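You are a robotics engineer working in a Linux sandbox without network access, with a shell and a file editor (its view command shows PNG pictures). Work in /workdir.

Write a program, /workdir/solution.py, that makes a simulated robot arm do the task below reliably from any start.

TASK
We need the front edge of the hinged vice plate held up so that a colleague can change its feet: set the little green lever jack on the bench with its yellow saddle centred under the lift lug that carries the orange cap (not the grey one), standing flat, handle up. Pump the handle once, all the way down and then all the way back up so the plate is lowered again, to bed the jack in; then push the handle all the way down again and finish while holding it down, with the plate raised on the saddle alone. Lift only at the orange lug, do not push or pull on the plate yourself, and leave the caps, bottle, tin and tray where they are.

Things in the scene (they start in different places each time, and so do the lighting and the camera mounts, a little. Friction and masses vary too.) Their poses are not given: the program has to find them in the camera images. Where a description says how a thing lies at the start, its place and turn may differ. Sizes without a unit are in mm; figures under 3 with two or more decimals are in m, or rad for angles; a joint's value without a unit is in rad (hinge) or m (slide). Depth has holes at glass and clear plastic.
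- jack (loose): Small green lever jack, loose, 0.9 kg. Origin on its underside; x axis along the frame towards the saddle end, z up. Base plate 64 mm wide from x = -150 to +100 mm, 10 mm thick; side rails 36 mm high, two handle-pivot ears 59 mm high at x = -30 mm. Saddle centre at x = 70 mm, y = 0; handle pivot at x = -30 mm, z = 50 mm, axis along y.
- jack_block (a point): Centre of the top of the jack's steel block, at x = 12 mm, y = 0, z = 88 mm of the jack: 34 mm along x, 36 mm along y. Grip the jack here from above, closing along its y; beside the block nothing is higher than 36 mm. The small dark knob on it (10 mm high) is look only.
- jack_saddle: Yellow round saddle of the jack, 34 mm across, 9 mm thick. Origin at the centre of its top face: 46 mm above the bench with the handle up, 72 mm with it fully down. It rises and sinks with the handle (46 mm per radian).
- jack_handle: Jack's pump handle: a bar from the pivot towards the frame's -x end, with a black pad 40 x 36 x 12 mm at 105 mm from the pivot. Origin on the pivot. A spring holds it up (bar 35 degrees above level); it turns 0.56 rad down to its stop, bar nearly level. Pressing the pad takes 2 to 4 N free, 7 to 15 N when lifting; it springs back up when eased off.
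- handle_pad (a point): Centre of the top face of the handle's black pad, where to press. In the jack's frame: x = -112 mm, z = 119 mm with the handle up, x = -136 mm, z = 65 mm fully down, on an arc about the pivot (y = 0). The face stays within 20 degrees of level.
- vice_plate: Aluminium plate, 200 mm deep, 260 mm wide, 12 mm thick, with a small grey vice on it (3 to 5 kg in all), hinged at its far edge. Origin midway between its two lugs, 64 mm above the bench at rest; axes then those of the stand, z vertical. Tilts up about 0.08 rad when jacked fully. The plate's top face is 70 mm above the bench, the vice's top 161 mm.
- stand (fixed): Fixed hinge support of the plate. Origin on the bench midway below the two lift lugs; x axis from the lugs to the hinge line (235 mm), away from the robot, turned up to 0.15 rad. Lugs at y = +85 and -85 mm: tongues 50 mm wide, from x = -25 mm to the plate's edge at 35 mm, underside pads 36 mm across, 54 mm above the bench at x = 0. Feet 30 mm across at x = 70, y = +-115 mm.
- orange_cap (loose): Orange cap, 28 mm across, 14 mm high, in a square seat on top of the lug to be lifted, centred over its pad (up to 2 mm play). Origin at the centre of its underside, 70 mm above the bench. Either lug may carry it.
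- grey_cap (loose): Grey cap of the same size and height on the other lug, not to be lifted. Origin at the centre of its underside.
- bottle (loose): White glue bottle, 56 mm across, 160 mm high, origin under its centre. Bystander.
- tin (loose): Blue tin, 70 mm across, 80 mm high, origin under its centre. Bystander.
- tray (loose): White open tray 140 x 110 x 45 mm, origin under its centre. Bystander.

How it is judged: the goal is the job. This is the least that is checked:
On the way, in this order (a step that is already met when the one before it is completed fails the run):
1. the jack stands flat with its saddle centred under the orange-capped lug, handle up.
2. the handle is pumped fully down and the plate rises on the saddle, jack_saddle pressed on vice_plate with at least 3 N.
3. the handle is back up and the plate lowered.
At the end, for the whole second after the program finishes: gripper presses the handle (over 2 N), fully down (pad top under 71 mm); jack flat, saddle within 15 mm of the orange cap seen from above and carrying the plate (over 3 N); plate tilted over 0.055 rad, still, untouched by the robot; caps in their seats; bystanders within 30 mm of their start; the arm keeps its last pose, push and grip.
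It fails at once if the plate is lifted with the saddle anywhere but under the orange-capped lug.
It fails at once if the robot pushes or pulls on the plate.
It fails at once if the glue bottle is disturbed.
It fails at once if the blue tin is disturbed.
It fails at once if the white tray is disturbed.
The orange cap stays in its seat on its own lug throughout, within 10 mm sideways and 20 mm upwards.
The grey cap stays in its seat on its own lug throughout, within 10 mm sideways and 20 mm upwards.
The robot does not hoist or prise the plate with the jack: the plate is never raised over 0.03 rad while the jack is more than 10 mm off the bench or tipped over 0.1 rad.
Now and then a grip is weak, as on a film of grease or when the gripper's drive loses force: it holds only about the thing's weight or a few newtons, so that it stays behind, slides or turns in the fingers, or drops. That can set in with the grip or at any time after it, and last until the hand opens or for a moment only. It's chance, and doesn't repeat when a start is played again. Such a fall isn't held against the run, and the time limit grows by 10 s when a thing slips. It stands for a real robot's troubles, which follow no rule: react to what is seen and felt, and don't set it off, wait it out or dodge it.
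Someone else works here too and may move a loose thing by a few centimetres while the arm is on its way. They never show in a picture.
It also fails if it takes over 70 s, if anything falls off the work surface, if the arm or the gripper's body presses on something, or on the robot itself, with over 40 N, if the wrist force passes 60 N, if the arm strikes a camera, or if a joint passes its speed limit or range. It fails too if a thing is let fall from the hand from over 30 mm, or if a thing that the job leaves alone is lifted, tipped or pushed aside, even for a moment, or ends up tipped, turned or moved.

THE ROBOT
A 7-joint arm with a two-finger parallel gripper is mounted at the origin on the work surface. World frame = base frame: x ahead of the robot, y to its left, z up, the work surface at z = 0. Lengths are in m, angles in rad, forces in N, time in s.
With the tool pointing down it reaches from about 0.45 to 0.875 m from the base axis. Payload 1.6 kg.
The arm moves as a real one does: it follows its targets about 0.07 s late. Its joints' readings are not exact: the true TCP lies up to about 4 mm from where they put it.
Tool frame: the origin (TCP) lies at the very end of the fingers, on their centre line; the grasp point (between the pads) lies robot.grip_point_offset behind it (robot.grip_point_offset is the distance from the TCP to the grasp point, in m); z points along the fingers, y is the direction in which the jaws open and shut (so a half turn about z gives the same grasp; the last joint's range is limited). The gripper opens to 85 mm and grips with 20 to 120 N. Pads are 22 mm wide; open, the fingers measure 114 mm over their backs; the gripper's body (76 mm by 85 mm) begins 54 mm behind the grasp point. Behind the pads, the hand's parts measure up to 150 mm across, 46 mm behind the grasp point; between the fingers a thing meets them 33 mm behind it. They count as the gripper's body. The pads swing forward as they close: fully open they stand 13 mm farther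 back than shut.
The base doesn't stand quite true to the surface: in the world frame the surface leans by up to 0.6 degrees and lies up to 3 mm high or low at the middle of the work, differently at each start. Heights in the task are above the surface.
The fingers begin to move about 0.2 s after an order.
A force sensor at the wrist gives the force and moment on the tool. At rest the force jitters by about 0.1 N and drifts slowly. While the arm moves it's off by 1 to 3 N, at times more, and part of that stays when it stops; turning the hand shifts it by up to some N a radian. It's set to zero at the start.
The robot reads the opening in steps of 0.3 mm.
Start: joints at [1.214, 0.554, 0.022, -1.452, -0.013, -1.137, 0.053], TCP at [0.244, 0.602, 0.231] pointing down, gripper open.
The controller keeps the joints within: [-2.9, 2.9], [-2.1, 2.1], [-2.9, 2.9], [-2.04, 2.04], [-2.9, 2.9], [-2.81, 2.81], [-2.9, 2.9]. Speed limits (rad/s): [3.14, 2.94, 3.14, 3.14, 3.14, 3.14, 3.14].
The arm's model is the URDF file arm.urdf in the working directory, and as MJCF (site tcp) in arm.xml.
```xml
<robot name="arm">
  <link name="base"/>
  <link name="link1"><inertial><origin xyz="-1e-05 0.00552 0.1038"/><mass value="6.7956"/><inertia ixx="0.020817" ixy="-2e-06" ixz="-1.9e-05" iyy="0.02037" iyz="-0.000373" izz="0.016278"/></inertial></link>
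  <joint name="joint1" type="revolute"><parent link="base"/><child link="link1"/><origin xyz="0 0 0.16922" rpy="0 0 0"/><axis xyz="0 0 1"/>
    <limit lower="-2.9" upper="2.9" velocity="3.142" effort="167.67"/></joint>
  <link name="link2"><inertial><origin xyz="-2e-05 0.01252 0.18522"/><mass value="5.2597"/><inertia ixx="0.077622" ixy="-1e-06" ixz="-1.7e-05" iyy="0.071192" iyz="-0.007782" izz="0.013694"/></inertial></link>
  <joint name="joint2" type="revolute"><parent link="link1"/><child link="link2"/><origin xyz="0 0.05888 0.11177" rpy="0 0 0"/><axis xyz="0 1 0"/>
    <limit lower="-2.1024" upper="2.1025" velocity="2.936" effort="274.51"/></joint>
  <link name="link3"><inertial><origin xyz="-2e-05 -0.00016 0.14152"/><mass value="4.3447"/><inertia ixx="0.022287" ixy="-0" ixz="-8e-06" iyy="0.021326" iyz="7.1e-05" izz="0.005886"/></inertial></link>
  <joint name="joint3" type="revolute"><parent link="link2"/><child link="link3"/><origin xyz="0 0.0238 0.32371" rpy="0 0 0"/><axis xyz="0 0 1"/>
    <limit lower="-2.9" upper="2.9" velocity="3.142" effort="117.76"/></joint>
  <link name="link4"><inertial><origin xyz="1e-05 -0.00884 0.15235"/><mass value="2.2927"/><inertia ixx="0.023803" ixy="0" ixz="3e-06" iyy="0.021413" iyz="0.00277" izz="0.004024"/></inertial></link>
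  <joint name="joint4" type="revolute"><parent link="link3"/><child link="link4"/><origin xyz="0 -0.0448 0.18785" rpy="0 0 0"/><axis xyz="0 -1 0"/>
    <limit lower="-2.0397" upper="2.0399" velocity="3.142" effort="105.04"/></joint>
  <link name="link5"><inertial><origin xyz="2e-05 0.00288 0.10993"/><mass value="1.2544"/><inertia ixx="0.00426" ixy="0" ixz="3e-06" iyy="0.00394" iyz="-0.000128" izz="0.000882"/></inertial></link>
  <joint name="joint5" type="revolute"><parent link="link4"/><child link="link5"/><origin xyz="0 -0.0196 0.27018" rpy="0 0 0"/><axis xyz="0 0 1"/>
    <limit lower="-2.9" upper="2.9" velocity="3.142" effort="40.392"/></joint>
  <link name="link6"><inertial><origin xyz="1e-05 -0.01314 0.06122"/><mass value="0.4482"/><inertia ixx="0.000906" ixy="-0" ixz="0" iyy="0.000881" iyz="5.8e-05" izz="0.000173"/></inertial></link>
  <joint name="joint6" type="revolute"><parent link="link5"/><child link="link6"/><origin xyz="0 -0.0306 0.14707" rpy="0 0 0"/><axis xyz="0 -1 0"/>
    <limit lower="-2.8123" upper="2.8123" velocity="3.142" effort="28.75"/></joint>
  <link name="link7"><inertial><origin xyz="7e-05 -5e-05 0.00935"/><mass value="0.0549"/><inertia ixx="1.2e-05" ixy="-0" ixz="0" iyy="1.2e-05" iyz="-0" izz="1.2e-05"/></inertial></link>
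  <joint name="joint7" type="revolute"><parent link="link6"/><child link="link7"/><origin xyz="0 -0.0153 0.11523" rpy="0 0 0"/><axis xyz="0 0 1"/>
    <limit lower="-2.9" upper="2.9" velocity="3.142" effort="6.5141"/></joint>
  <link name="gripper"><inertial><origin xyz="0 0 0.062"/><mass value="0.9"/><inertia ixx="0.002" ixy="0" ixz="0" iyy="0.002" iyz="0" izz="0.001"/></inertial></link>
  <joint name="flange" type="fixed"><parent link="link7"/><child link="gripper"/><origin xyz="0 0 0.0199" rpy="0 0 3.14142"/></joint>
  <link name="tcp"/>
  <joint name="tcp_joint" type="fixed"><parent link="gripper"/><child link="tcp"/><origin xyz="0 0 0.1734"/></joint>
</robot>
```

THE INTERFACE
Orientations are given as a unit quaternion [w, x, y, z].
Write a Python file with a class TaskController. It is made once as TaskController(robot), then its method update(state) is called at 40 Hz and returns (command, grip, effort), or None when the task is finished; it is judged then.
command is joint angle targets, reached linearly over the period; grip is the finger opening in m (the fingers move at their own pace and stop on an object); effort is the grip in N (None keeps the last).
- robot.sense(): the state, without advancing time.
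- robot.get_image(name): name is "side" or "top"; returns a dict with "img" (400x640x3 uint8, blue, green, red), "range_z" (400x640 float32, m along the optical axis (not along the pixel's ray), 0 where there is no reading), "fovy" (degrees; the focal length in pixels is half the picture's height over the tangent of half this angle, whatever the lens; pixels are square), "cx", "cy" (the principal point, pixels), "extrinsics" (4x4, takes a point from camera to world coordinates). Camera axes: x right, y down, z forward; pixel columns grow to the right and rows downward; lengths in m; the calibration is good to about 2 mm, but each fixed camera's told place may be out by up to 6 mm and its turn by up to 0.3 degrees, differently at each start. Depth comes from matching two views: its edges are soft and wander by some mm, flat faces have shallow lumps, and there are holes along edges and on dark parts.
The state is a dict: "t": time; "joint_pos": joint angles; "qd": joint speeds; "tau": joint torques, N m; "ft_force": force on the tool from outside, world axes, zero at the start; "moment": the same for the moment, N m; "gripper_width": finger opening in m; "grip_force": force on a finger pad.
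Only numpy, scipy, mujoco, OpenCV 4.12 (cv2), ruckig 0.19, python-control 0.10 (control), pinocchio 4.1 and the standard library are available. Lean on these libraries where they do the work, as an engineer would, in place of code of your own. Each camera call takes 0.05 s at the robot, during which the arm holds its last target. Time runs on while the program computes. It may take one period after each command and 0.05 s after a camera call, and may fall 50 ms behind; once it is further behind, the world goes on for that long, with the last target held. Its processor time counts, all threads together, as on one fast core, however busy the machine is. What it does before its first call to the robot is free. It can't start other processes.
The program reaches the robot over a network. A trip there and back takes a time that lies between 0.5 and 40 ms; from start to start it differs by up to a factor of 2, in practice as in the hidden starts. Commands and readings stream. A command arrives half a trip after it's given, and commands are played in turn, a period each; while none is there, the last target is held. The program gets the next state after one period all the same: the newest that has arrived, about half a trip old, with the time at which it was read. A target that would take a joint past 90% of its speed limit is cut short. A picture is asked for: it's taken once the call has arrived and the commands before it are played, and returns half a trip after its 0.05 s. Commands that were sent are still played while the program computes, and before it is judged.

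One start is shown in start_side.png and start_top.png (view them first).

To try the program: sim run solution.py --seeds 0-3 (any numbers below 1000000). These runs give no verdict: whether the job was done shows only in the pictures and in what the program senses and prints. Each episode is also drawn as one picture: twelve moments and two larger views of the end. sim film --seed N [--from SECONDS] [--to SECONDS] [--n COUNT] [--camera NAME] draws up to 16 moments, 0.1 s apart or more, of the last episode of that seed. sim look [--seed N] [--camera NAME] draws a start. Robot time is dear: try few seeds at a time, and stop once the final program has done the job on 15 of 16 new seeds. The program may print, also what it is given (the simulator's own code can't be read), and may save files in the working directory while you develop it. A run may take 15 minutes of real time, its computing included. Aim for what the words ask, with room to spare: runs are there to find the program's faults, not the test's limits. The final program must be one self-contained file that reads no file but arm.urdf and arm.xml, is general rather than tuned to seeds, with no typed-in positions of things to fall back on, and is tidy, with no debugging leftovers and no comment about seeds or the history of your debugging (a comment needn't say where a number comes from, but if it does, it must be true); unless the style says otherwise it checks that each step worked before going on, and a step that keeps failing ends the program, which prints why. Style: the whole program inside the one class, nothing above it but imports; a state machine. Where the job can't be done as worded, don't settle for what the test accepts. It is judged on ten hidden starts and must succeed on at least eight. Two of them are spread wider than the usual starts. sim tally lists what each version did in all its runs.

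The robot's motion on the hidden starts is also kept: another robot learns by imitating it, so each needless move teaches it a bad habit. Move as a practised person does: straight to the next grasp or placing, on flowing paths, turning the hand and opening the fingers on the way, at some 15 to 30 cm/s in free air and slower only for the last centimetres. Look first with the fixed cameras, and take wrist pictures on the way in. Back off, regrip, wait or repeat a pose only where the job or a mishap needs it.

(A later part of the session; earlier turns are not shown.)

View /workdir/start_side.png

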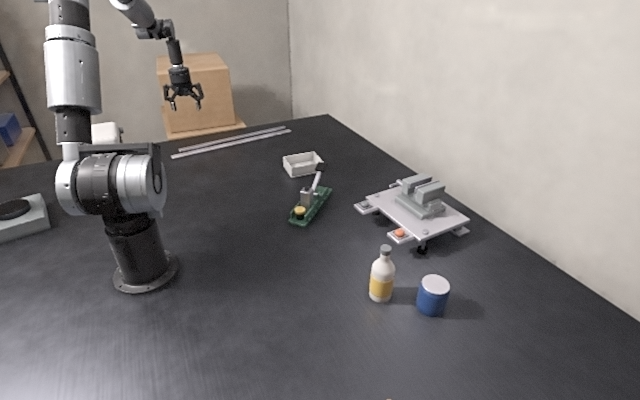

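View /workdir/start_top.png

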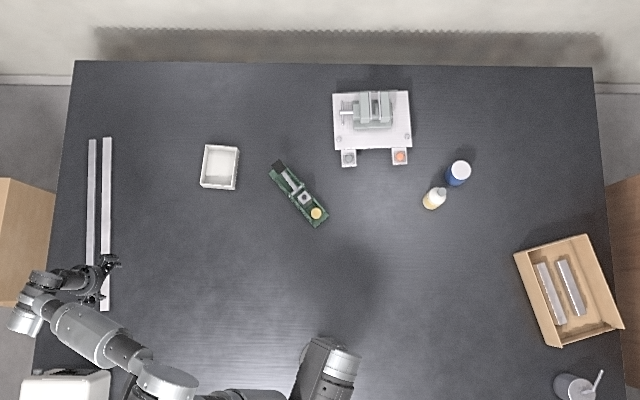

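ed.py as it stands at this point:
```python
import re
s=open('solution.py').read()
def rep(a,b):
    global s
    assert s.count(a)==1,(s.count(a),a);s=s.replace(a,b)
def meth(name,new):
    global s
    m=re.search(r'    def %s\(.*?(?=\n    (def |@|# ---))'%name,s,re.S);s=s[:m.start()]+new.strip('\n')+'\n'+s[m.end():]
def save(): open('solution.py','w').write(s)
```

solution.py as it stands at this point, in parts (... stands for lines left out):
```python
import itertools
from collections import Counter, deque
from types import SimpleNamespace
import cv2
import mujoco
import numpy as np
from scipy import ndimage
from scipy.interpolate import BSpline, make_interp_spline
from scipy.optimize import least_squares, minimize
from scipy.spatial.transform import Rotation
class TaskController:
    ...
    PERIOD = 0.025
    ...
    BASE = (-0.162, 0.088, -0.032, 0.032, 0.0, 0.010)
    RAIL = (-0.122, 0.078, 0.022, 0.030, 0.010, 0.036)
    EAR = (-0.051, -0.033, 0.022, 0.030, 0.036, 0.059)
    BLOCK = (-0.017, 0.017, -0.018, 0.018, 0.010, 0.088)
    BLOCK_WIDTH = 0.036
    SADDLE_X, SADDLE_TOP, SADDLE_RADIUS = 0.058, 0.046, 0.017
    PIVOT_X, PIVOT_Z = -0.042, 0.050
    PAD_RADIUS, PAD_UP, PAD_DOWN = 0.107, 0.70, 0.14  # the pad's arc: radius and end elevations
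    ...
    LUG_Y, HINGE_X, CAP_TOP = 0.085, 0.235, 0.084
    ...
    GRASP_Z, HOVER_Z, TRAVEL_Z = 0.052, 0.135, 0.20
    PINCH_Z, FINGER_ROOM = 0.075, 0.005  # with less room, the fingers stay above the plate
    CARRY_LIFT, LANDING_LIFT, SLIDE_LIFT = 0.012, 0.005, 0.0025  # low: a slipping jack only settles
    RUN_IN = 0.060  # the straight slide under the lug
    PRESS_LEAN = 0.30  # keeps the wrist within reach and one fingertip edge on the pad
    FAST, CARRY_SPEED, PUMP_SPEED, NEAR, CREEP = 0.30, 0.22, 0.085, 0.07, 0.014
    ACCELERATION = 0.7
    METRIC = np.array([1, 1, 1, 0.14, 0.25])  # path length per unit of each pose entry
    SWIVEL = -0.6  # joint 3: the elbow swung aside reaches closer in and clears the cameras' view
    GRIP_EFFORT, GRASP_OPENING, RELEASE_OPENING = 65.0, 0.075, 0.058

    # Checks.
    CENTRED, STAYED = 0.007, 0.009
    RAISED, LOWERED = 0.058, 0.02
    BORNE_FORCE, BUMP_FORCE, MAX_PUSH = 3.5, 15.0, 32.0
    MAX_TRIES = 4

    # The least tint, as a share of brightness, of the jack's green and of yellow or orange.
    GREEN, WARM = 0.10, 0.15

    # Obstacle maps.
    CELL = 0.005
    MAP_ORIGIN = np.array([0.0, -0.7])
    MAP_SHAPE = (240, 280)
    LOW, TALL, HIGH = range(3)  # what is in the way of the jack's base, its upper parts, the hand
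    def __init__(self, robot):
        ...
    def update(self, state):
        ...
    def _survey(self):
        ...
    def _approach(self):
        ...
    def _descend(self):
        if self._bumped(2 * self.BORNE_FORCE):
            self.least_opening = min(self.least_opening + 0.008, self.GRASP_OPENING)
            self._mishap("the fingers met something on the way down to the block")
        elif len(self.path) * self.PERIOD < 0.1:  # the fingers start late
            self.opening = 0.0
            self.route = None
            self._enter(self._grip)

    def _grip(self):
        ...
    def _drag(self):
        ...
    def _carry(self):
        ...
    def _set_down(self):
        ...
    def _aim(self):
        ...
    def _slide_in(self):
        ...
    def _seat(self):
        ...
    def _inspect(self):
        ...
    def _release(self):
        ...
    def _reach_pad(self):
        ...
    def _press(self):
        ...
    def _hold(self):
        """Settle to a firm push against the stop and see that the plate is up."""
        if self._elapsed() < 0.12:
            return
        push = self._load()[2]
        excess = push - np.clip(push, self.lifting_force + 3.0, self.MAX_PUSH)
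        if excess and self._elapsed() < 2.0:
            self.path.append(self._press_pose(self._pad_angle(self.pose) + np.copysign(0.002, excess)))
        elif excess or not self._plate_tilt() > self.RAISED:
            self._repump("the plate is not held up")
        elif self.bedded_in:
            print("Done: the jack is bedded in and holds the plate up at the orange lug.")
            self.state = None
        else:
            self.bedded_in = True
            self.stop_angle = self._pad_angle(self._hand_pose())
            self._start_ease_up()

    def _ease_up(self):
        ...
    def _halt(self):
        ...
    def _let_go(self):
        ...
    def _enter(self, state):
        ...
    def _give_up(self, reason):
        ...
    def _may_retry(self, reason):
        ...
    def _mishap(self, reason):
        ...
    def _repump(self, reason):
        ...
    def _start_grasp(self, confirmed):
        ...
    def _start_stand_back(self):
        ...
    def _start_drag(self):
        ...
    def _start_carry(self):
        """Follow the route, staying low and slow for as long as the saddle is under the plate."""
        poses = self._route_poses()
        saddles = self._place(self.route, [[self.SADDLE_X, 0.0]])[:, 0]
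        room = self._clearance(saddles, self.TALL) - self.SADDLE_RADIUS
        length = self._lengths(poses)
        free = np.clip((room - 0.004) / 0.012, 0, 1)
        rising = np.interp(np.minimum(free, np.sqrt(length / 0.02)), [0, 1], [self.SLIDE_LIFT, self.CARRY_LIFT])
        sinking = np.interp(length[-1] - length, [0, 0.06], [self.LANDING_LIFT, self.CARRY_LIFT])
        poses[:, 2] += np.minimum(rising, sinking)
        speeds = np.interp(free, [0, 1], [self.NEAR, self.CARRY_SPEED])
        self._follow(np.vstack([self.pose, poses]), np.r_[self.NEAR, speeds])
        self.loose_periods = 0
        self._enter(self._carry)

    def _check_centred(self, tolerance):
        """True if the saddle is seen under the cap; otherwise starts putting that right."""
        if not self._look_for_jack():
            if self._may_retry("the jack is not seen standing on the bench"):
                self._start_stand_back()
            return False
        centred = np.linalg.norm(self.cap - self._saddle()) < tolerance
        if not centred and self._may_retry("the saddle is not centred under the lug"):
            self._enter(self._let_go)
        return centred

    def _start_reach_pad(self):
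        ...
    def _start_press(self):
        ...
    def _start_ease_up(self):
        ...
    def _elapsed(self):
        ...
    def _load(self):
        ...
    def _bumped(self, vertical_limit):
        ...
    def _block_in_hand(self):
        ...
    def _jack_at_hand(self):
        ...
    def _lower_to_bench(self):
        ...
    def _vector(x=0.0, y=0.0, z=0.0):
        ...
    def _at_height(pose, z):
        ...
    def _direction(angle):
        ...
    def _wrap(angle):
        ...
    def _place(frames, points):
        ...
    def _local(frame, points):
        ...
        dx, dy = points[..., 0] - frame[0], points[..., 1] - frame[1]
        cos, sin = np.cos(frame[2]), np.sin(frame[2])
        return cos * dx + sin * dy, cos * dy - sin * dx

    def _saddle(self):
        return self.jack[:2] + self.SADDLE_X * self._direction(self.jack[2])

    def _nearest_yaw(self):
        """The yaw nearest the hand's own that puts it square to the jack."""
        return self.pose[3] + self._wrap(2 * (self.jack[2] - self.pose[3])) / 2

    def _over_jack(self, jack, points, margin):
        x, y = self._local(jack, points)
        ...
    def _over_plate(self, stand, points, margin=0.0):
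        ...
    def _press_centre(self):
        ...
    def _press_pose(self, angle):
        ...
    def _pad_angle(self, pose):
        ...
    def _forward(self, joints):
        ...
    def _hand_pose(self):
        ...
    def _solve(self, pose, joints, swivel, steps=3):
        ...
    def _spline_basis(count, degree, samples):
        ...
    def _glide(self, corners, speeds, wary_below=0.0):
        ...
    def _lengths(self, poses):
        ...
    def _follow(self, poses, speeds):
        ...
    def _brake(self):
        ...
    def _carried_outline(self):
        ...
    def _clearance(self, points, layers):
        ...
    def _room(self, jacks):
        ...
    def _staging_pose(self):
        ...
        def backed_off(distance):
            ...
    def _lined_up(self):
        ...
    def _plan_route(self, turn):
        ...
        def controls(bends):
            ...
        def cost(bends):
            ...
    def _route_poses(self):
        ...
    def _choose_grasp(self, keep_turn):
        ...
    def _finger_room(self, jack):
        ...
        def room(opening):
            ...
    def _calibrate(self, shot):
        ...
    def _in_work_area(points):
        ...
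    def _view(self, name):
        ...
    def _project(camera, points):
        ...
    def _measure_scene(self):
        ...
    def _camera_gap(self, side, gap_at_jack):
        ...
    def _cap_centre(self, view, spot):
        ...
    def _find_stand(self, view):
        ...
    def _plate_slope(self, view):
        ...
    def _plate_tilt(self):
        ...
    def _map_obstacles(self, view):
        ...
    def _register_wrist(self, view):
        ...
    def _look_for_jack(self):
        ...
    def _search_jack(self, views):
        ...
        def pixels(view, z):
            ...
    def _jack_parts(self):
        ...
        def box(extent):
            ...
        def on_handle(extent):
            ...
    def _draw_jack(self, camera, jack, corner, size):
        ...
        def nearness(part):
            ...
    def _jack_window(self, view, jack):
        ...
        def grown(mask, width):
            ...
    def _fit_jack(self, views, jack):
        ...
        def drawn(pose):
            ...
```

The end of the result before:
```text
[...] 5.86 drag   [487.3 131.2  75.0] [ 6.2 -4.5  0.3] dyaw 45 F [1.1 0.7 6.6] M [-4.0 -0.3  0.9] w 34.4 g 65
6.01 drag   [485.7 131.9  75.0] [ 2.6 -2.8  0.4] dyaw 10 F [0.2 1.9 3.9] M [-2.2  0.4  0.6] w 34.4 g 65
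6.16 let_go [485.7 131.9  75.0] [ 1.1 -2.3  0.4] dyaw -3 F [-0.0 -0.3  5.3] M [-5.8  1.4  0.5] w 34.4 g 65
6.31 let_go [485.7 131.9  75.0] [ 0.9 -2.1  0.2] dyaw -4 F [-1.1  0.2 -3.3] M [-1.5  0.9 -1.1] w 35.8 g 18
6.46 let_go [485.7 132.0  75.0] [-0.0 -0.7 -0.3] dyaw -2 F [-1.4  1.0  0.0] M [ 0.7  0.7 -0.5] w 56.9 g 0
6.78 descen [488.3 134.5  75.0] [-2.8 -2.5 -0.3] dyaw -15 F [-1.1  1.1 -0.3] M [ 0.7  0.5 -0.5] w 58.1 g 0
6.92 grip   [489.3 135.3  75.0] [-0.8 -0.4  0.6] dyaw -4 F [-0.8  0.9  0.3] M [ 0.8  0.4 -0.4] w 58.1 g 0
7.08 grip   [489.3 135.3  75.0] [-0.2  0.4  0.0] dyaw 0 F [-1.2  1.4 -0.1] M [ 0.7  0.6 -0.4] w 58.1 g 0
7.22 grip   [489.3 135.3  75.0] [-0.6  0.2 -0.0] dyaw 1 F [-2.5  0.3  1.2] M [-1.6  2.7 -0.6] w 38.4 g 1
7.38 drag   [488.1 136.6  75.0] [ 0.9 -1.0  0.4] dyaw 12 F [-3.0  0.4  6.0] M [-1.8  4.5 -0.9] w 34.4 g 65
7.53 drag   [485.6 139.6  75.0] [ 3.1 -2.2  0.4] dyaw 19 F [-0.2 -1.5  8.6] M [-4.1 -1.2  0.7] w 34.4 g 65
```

```bash
cd /workdir; cat > e11.py <<'E'
from ed import *
rep('''        self._follow(np.vstack([self.pose, poses])''','''        speeds *= np.interp(np.hypot(*poses[:, :2].T), [0.43, 0.47], [0.65, 1])  # close in, the elbow swings fast
        self._follow(np.vstack([self.pose, poses])''')
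rep("self._bumped(2 * self.BORNE_FORCE)","self._bumped(self.TOUCH_FORCE)")
rep("BORNE_FORCE, BUMP_FORCE, MAX_PUSH = 3.5, 15.0, 32.0","BORNE_FORCE, TOUCH_FORCE, BUMP_FORCE, MAX_PUSH = 3.5, 8.0, 15.0, 32.0")
rep("not self._plate_tilt() > self.RAISED","not (tilt := self._plate_tilt()) > self.RAISED")
rep('''            print("Done: the jack is bedded in and holds the plate up at the orange lug.")
''','''            print(f"Done: saddle {1000 * self._off_centre():.0f} mm from the orange cap, "
                  f"plate tilted {tilt:.3f} rad, handle held down with {push:.0f} N.")
''')
rep("np.linalg.norm(self.cap - self._saddle()) < tolerance","self._off_centre() < tolerance")
rep('''    def _nearest_yaw(self''','''    def _off_centre(self):
        return np.linalg.norm(self.cap - self._saddle())

    def _nearest_yaw(self''')
save()
E
python e11.py; OMP_NUM_THREADS=1 python stress.py 2 | tail -8; sed -n 1,470p solution.py; awk 'length>115' solution.py
```

```text
bad [1.543 4.053 1.237 0.01  0.086 0.091 0.212] [ 0.437 -0.142 -0.012] [ 0.409 -0.004  0.2  ]
bad [2.457 0.427 1.13  0.028 0.026 0.303 0.616] [ 0.475  0.183 -0.484] [0.416 0.087 0.132]
no route [0.603 0.053 2.03 ] [ 0.713 -0.182  0.087]
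[[0.491 0.086 0.6   0.004 0.008 0.003 0.011]
 [0.585 0.382 0.602 0.004 0.022 0.035 0.139]
 [1.297 0.413 0.607 0.011 0.068 0.183 1.536]
 [1.722 0.43  1.052 0.036 0.087 0.374 3.112]
 [2.457 4.053 1.343 0.227 0.088 0.536 3.712]]
import itertools
from collections import Counter, deque
from types import SimpleNamespace

import cv2
import mujoco
import numpy as np
from scipy import ndimage
from scipy.interpolate import BSpline, make_interp_spline
from scipy.optimize import least_squares, minimize
from scipy.spatial.transform import Rotation


class TaskController:
    """Sets the lever jack under the orange-capped lug, beds it in and holds the plate up.

    A state machine: self.state is the method that runs each period.

        survey > approach > descend > grip > carry > set_down > aim > slide_in > seat
               > inspect > release > reach_pad > press > hold > ease_up > press > hold > finished

    A slip, a bump or a misplaced jack leads through halt and let_go to a new grasp. So does drag,
    which frees a jack that stands too close to the plate for the fingers.

    Positions are in the bench frame: the world frame, levelled so that the bench is z = 0.
    A hand pose is [x, y, z, yaw, lean] of the TCP; lean is a turn about the closing direction.
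    A jack pose is [x, y, heading] of the jack's block, and the jack's parts are given from there.
    """

    PERIOD = 0.025

    # The jack. Boxes are (x0, x1, y0, y1, z0, z1).
    BASE = (-0.162, 0.088, -0.032, 0.032, 0.0, 0.010)
    RAIL = (-0.122, 0.078, 0.022, 0.030, 0.010, 0.036)
    EAR = (-0.051, -0.033, 0.022, 0.030, 0.036, 0.059)
    BLOCK = (-0.017, 0.017, -0.018, 0.018, 0.010, 0.088)
    BLOCK_WIDTH = 0.036
    SADDLE_X, SADDLE_TOP, SADDLE_RADIUS = 0.058, 0.046, 0.017
    PIVOT_X, PIVOT_Z = -0.042, 0.050
    PAD_RADIUS, PAD_UP, PAD_DOWN = 0.107, 0.70, 0.14  # the pad's arc: radius and end elevations

    # The stand, in its own frame.
    LUG_Y, HINGE_X, CAP_TOP = 0.085, 0.235, 0.084

    # Motion.
    GRASP_Z, HOVER_Z, TRAVEL_Z = 0.052, 0.135, 0.20
    PINCH_Z, FINGER_ROOM = 0.075, 0.005  # with less room, the fingers stay above the plate
    CARRY_LIFT, LANDING_LIFT, SLIDE_LIFT = 0.012, 0.005, 0.0025  # low: a slipping jack only settles
    RUN_IN = 0.060  # the straight slide under the lug
    PRESS_LEAN = 0.30  # keeps the wrist within reach and one fingertip edge on the pad
    FAST, CARRY_SPEED, PUMP_SPEED, NEAR, CREEP = 0.30, 0.22, 0.085, 0.07, 0.014
    ACCELERATION = 0.7
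    METRIC = np.array([1, 1, 1, 0.14, 0.25])  # path length per unit of each pose entry
    SWIVEL = -0.6  # joint 3: the elbow swung aside reaches closer in and clears the cameras' view
    GRIP_EFFORT, GRASP_OPENING, RELEASE_OPENING = 65.0, 0.075, 0.058

    # Checks.
    CENTRED, STAYED = 0.007, 0.009
    RAISED, LOWERED = 0.058, 0.02
    BORNE_FORCE, TOUCH_FORCE, BUMP_FORCE, MAX_PUSH = 3.5, 8.0, 15.0, 32.0
    MAX_TRIES = 4

    # The least tint, as a share of brightness, of the jack's green and of yellow or orange.
    GREEN, WARM = 0.10, 0.15

    # Obstacle maps.
    CELL = 0.005
    MAP_ORIGIN = np.array([0.0, -0.7])
    MAP_SHAPE = (240, 280)
    LOW, TALL, HIGH = range(3)  # what is in the way of the jack's base, its upper parts, the hand

    def __init__(self, robot):
        cv2.setNumThreads(1)
        self.robot = robot
        self.model = mujoco.MjModel.from_xml_path("arm.xml")
        self.data = mujoco.MjData(self.model)
        self.cells = self.MAP_ORIGIN + self.CELL * np.moveaxis(np.indices(self.MAP_SHAPE), 0, -1)
        self.outline, self.outline_part, self.outline_layer, self.outline_margin = self._carried_outline()
        self.parts = self._jack_parts()
        self.cameras = {}
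        self.heights = np.zeros(self.MAP_SHAPE)
        self.tries = Counter()
        self.forces = deque(maxlen=3)
        self.joints = None
        self.pose = None
        self.jack = None
        self.registered = False
        self.path = deque()
        self.opening = 0.085
        self.least_opening = self.RELEASE_OPENING
        self.loose_periods = 0
        self.state = self._survey
        self.now = self.entered = 0.0

    def update(self, state):
        self.sensed = state
        self.now = state["t"]
        self.forces.append(np.array(state["ft_force"]))
        self.force = np.mean(self.forces, axis=0)
        if self.joints is None:
            self.joints = np.array(state["joint_pos"])
            self.swivel = deque(np.interp(-np.cos(np.linspace(0, np.pi, 80)), [-1, 1],
                                          [self.joints[2], self.SWIVEL]))
        self.state()
        if self.state is None:
            return None
        if self.path:
            self.pose = self.path.popleft()
            swivel = self.swivel.popleft() if self.swivel else self.SWIVEL
            self.joints = self._solve(self.pose, self.joints, swivel)
        return self.joints.copy(), self.opening, self.GRIP_EFFORT

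    # ------------------------------------------------------------------ states

    def _survey(self):
        """Find the bench, the stand, the jack and the bystanders before moving."""
        problem = self._measure_scene()
        if problem:
            self._may_retry(problem)
        else:
            self.pose = self._hand_pose()
            self._start_grasp(confirmed=False)

    def _approach(self):
        """Fly to just above the block, then see whether the jack is still there."""
        if self.path:
            return
        if self._look_for_jack():
            self._register_wrist(self.views["side"])
            self._map_obstacles(self.views["top"])
            self._start_grasp(confirmed=True)
        elif self._may_retry("the jack is not seen standing on the bench"):
            self._start_stand_back()

    def _descend(self):
        if self._bumped(self.TOUCH_FORCE):
            self.least_opening = min(self.least_opening + 0.008, self.GRASP_OPENING)
            self._mishap("the fingers met something on the way down to the block")
        elif len(self.path) * self.PERIOD < 0.1:  # the fingers start late
            self.opening = 0.0
            self.route = None
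            self._enter(self._grip)

    def _grip(self):
        """Plan the carry while the fingers close, and lift once they hold the block."""
        if self.path:
            return
        self.loose_periods = self.loose_periods + 1 if self._block_in_hand() else 0
        if self.route is None:
            self.tare = self.force
            self.route = self._plan_route(self.turn)[0]
            if self.route is None:
                self._mishap("the way to the lug is blocked")
        elif self._block_in_hand() and self.sensed["grip_force"] > 0.6 * self.GRIP_EFFORT:
            if self.cramped:
                self._start_drag()
            elif self._lined_up():
                self._enter(self._aim)
            else:
                self._start_carry()
        elif self.loose_periods > 12 or self._elapsed() > 1.5:
            self._mishap("no firm grip on the block")

    def _drag(self):
        if self._bumped(self.MAX_PUSH):
            self._mishap("the jack met something on the way")
        elif not self.path:
            self._enter(self._halt)

    def _carry(self):
        """Bring the jack before the lug, feeling for its weight all the way."""
        load = self._load()[2]
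        airborne = self._hand_pose()[2] > self.GRASP_Z + self.LANDING_LIFT
        self.loose_periods = self.loose_periods + 1 if airborne and load > -self.BORNE_FORCE else 0
        if self.loose_periods >= 3 or (airborne and load > self.BORNE_FORCE) or not self._block_in_hand():
            self._mishap("the jack slipped in the fingers")
        elif self._bumped(self.MAX_PUSH):
            self._mishap("the jack met something on the way")
        elif not self.path:
            self._enter(self._set_down)

    def _set_down(self):
        """Touch down before the lug. A jack that lands early hangs askew and would not fit under."""
        if not self._lower_to_bench():
            return
        if self._hand_pose()[2] > self.GRASP_Z + 0.0035:
            self._mishap("the jack has tilted in the fingers")
        else:
            self._enter(self._aim)

    def _aim(self):
        """Slide in by the gap seen between saddle and cap, in which the cameras' offsets cancel."""
        if not self._look_for_jack() or not self._jack_at_hand():
            self._mishap("the jack shifted in the fingers")
            return
        self.sensed = self.robot.sense()
        start = self._at_height(self.pose, self._hand_pose()[2] + self.SLIDE_LIFT)
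        shift = self._vector(*(self.cap - self._saddle()))
        ahead = self._vector(*self._direction(self.jack[2]))
        self._glide([self.pose, start, start + shift - 0.5 * (shift @ ahead) * ahead, start + shift,
                     start + shift - self._vector(z=0.3 * self.SLIDE_LIFT)],
                    [self.CREEP, self.NEAR, 2 * self.NEAR, self.NEAR, self.CREEP])
        self._enter(self._slide_in)

    def _slide_in(self):
        if not self._block_in_hand():
            self._mishap("the jack slipped in the fingers")
        elif self._bumped(self.MAX_PUSH):
            self._mishap("the jack met something under the lug")
        elif not self.path:
            self._enter(self._seat)

    def _seat(self):
        if self._lower_to_bench():
            self.opening = self.RELEASE_OPENING
            self._enter(self._inspect)

    def _inspect(self):
        """Check the saddle while the fingers begin to open."""
        if self._check_centred(self.CENTRED):
            self._enter(self._release)

    def _release(self):
        if self.sensed["gripper_width"] > self.BLOCK_WIDTH + 0.008:
            self._start_reach_pad()
        elif self._elapsed() > 2.0:
            self._give_up("the fingers do not open")

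    def _reach_pad(self):
        """Hop over to the pad, shutting the fingers, and see that the jack has stayed put."""
        if self.pose[2] > self.BLOCK[5]:
            self.opening = 0.0
        if self.path or not self._check_centred(self.STAYED):
            return
        if abs(np.sin(self.jack[2] - self.pose[3])) < 0.08:
            self.tare = self.force
            self.stop_angle = None
            self.bedded_in = False
            self._start_press()
        elif self._may_retry("the jack has been turned"):
            self._start_grasp(confirmed=False)

    def _press(self):
        """Follow the pad's arc down until the force rises at the handle's stop."""
        push = self._load()[2]
        angle = self._pad_angle(self._hand_pose())
        if angle > self.PAD_DOWN + 0.09:
            self.lifting_force = push
            if push > self.MAX_PUSH:
                self._repump("the handle jams")
        elif push > self.lifting_force + 4.0:
            self.path.clear()
            self._enter(self._hold)
        elif not self.path:
            self._repump("the handle's stop is not felt")

    def _hold(self):
        """Settle to a firm push against the stop and see that the plate is up."""
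        if self._elapsed() < 0.12:
            return
        push = self._load()[2]
        excess = push - np.clip(push, self.lifting_force + 3.0, self.MAX_PUSH)
        if excess and self._elapsed() < 2.0:
            self.path.append(self._press_pose(self._pad_angle(self.pose) + np.copysign(0.002, excess)))
        elif excess or not (tilt := self._plate_tilt()) > self.RAISED:
            self._repump("the plate is not held up")
        elif self.bedded_in:
            print(f"Done: saddle {1000 * self._off_centre():.0f} mm from the orange cap, "
                  f"plate tilted {tilt:.3f} rad, handle held down with {push:.0f} N.")
            self.state = None
        else:
            self.bedded_in = True
            self.stop_angle = self._pad_angle(self._hand_pose())
            self._start_ease_up()

    def _ease_up(self):
        """Let the handle all the way up and see that the plate is down."""
        if self.path:
            return
        if self._plate_tilt() < self.LOWERED:
            self._start_press()
        else:
            self._may_retry("the plate does not come down")

    def _halt(self):
        """Brake, and put the jack down if the hand still bears it."""
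        if self.path:
            return
        if self._block_in_hand() and self._load()[2] < -self.BORNE_FORCE and self.pose[2] > self.GRASP_Z:
            self.path.append(self.pose - self._vector(z=2 * self.CREEP * self.PERIOD))
        else:
            self.opening = max(self.opening, self.RELEASE_OPENING)
            self._enter(self._let_go)

    def _let_go(self):
        if self.sensed["gripper_width"] < self.opening - 0.004 and self._elapsed() < 1.5:
            return
        if self._look_for_jack():
            self._map_obstacles(self.views["top"])
            self._start_grasp(confirmed=True)
        else:
            self._start_stand_back()

    # ------------------------------------------------------------- transitions

    def _enter(self, state):
        self.state = state
        self.entered = self.now

    def _give_up(self, reason):
        print(f"Stopped: {reason}.")
        self.state = None

    def _may_retry(self, reason):
        self.tries[reason] += 1
        if self.tries[reason] >= self.MAX_TRIES:
            self._give_up(f"{reason} ({self.MAX_TRIES} tries)")
            return False
        print(f"{self.now:.1f} s: {reason}; trying again.")
        return True

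    def _mishap(self, reason):
        if self._may_retry(reason):
            self._brake()
            self._enter(self._halt)

    def _repump(self, reason):
        if self._may_retry(reason):
            self.stop_angle = None
            self._start_ease_up()

    def _start_grasp(self, confirmed):
        """Go down to a block that was just seen below the hand, or else fly to above it."""
        grasp = self._choose_grasp(keep_turn=self.state == self._approach)
        if grasp is None:
            self._give_up("there is no clear way to bring the jack to the lug")
            return
        room, opening = self._finger_room(self.jack)
        self.cramped = room < self.FINGER_ROOM
        if self.cramped:
            grasp[2] = self.PINCH_Z
        self.tare = self.force
        offset = np.linalg.norm(((grasp - self.pose) * self.METRIC)[[0, 1, 3, 4]])
        height = self.pose[2]
        above_jack = height > self.HOVER_Z - 0.005
        astride = not above_jack and offset < 0.012
        if not astride:
            self.opening = opening
        if confirmed and (astride or (above_jack and offset < 0.06)):
            entry = self._at_height(grasp, np.interp(offset, [0.0, 0.02], [0.8 * height + 0.2 * grasp[2], height]))
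            speeds = [self.FAST, self.CARRY_SPEED, 2 * self.NEAR, self.NEAR]
            tight = room < 0.014 and not astride
            self._glide([self.pose, entry, 0.6 * entry + 0.4 * grasp, grasp], speeds,
                        wary_below=self.BLOCK[5] + 0.003 if tight else 0.0)
            self._enter(self._descend)
            return
        cruise = np.interp(offset, [0.1, 0.3], [self.HOVER_Z + 0.005, self.TRAVEL_Z])
        rise = [] if above_jack else [self._at_height(self.pose, cruise - 0.01),
                                      self._at_height(self.pose, cruise + 0.01)]
        self._glide([self.pose, *rise, self._at_height(grasp, cruise),
                     self._at_height(grasp, self.HOVER_Z)], self.FAST)
        self._enter(self._approach)

    def _start_stand_back(self):
        """Rise to give the cameras a better view of the jack."""
        height = max(self.pose[2] + 0.05, self.TRAVEL_Z)
        self._glide([self.pose, self._at_height(self.pose, height)], self.FAST)
        self._enter(self._approach)

    def _start_drag(self):
        """Draw the jack along its route by the top of its block, until a full grip has room."""
        if self._may_retry("the block stands too close to the plate for a full grip"):
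            roomy = [self._finger_room(jack)[0] > self.FINGER_ROOM + 0.009 for jack in self.route]
            self._follow(self._route_poses()[:max(np.argmax(roomy + [True]), 2)], self.NEAR)
            self._enter(self._drag)

    def _start_carry(self):
        """Follow the route, staying low and slow for as long as the saddle is under the plate."""
        poses = self._route_poses()
        saddles = self._place(self.route, [[self.SADDLE_X, 0.0]])[:, 0]
        room = self._clearance(saddles, self.TALL) - self.SADDLE_RADIUS
        length = self._lengths(poses)
        free = np.clip((room - 0.004) / 0.012, 0, 1)
        rising = np.interp(np.minimum(free, np.sqrt(length / 0.02)), [0, 1], [self.SLIDE_LIFT, self.CARRY_LIFT])
        sinking = np.interp(length[-1] - length, [0, 0.06], [self.LANDING_LIFT, self.CARRY_LIFT])
        poses[:, 2] += np.minimum(rising, sinking)
        speeds = np.interp(free, [0, 1], [self.NEAR, self.CARRY_SPEED])
        speeds *= np.interp(np.hypot(*poses[:, :2].T), [0.43, 0.47], [0.65, 1])  # close in, the elbow swings fast
        self._follow(np.vstack([self.pose, poses]), np.r_[self.NEAR, speeds])
        self.loose_periods = 0
        self._enter(self._carry)

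    def _check_centred(self, tolerance):
        """True if the saddle is seen under the cap; otherwise starts putting that right."""
        if not self._look_for_jack():
            if self._may_retry("the jack is not seen standing on the bench"):
                self._start_stand_back()
            return False
        centred = self._off_centre() < tolerance
        if not centred and self._may_retry("the saddle is not centred under the lug"):
            self._enter(self._let_go)
        return centred

    def _start_reach_pad(self):
        """The handle lies behind the spot where the fingers held the block; sight refines that spot."""
        self.facing = np.sign(np.cos(self.pose[3] - self.jack[2]))
        seen_ahead = self._local(self.pose[[0, 1, 3]], self.jack)[0]
        ahead = seen_ahead - np.clip(seen_ahead / 2, -0.004, 0.004)  # the rest is camera error
        self.seated = self.pose + self._vector(*ahead * self._direction(self.pose[3]))
        self.seated[3] = (self.pose[3] + self._nearest_yaw()) / 2
        above = self._press_pose(self.PAD_UP + 0.12)
        crest = above[2] + 0.015
        self._glide([self.pose, self._at_height(self.pose, self.BLOCK[5]),
                     self._at_height(self.pose, crest), self._at_height(above, crest), above],
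                    [2 * self.NEAR, self.FAST, self.FAST, self.FAST, self.NEAR])
        self._enter(self._reach_pad)

    def _start_press(self):
        """Creep only over the stretch where the handle's stop may be."""
        slow_from = self.PAD_DOWN + 0.05 if self.stop_angle is None else self.stop_angle + 0.02
        angles = np.linspace(self._pad_angle(self.pose), self.PAD_DOWN - 0.16, 80)
        speeds = np.interp(angles, [slow_from, slow_from + 0.1], [self.CREEP, self.PUMP_SPEED])
        self._follow(np.array([self._press_pose(angle) for angle in angles]), speeds)
        self._enter(self._press)

    def _start_ease_up(self):
        stop = self.PAD_DOWN + 0.05 if self.stop_angle is None else self.stop_angle
        angles = np.linspace(self._pad_angle(self.pose), stop + self.PAD_UP - self.PAD_DOWN + 0.11, 80)
        self._follow(np.array([self._press_pose(angle) for angle in angles]), self.PUMP_SPEED)
        self._enter(self._ease_up)

    # ------------------------------------------------------------------- touch

    def _elapsed(self):
        return self.now - self.entered

    def _load(self):
        return self.force - self.tare

    def _bumped(self, vertical_limit):
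        load = self._load()
        return np.linalg.norm(load[:2]) > self.BUMP_FORCE or abs(load[2]) > vertical_limit

    def _block_in_hand(self):
        return abs(self.sensed["gripper_width"] - self.BLOCK_WIDTH) < 0.004

    def _jack_at_hand(self):
        """Whether the block is seen between the fingers; slid forward, they would meet the lug."""
        ahead, aside = self._local(self.jack, self.pose)
        return -0.028 < ahead < 0.016 and abs(aside) < 0.02 and abs(np.sin(self.jack[2] - self.pose[3])) < 0.12

    def _lower_to_bench(self):
        """Creep down; true once the bench bears the jack's weight."""
        if not self._block_in_hand() or self.pose[2] < self.GRASP_Z - 0.012:
            self._mishap("the jack did not land squarely")
            return False
        landed = self._load()[2] > -1.0
        height = self._hand_pose()[2] - 0.001 if landed else self.pose[2] - self.CREEP * self.PERIOD
        self.path.append(self._at_height(self.pose, height))
        return landed

    # ---------------------------------------------------------------- geometry

    @staticmethod
    def _vector(x=0.0, y=0.0, z=0.0):
        return np.array([x, y, z, 0.0, 0.0])

    @staticmethod
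    def _at_height(pose, z):
        return np.r_[pose[:2], z, pose[3:]]
        spots = (view.warm > self.WARM) & (abs(view.height - self.CAP_TOP) < 0.02) & self._in_work_area(view.points)
```

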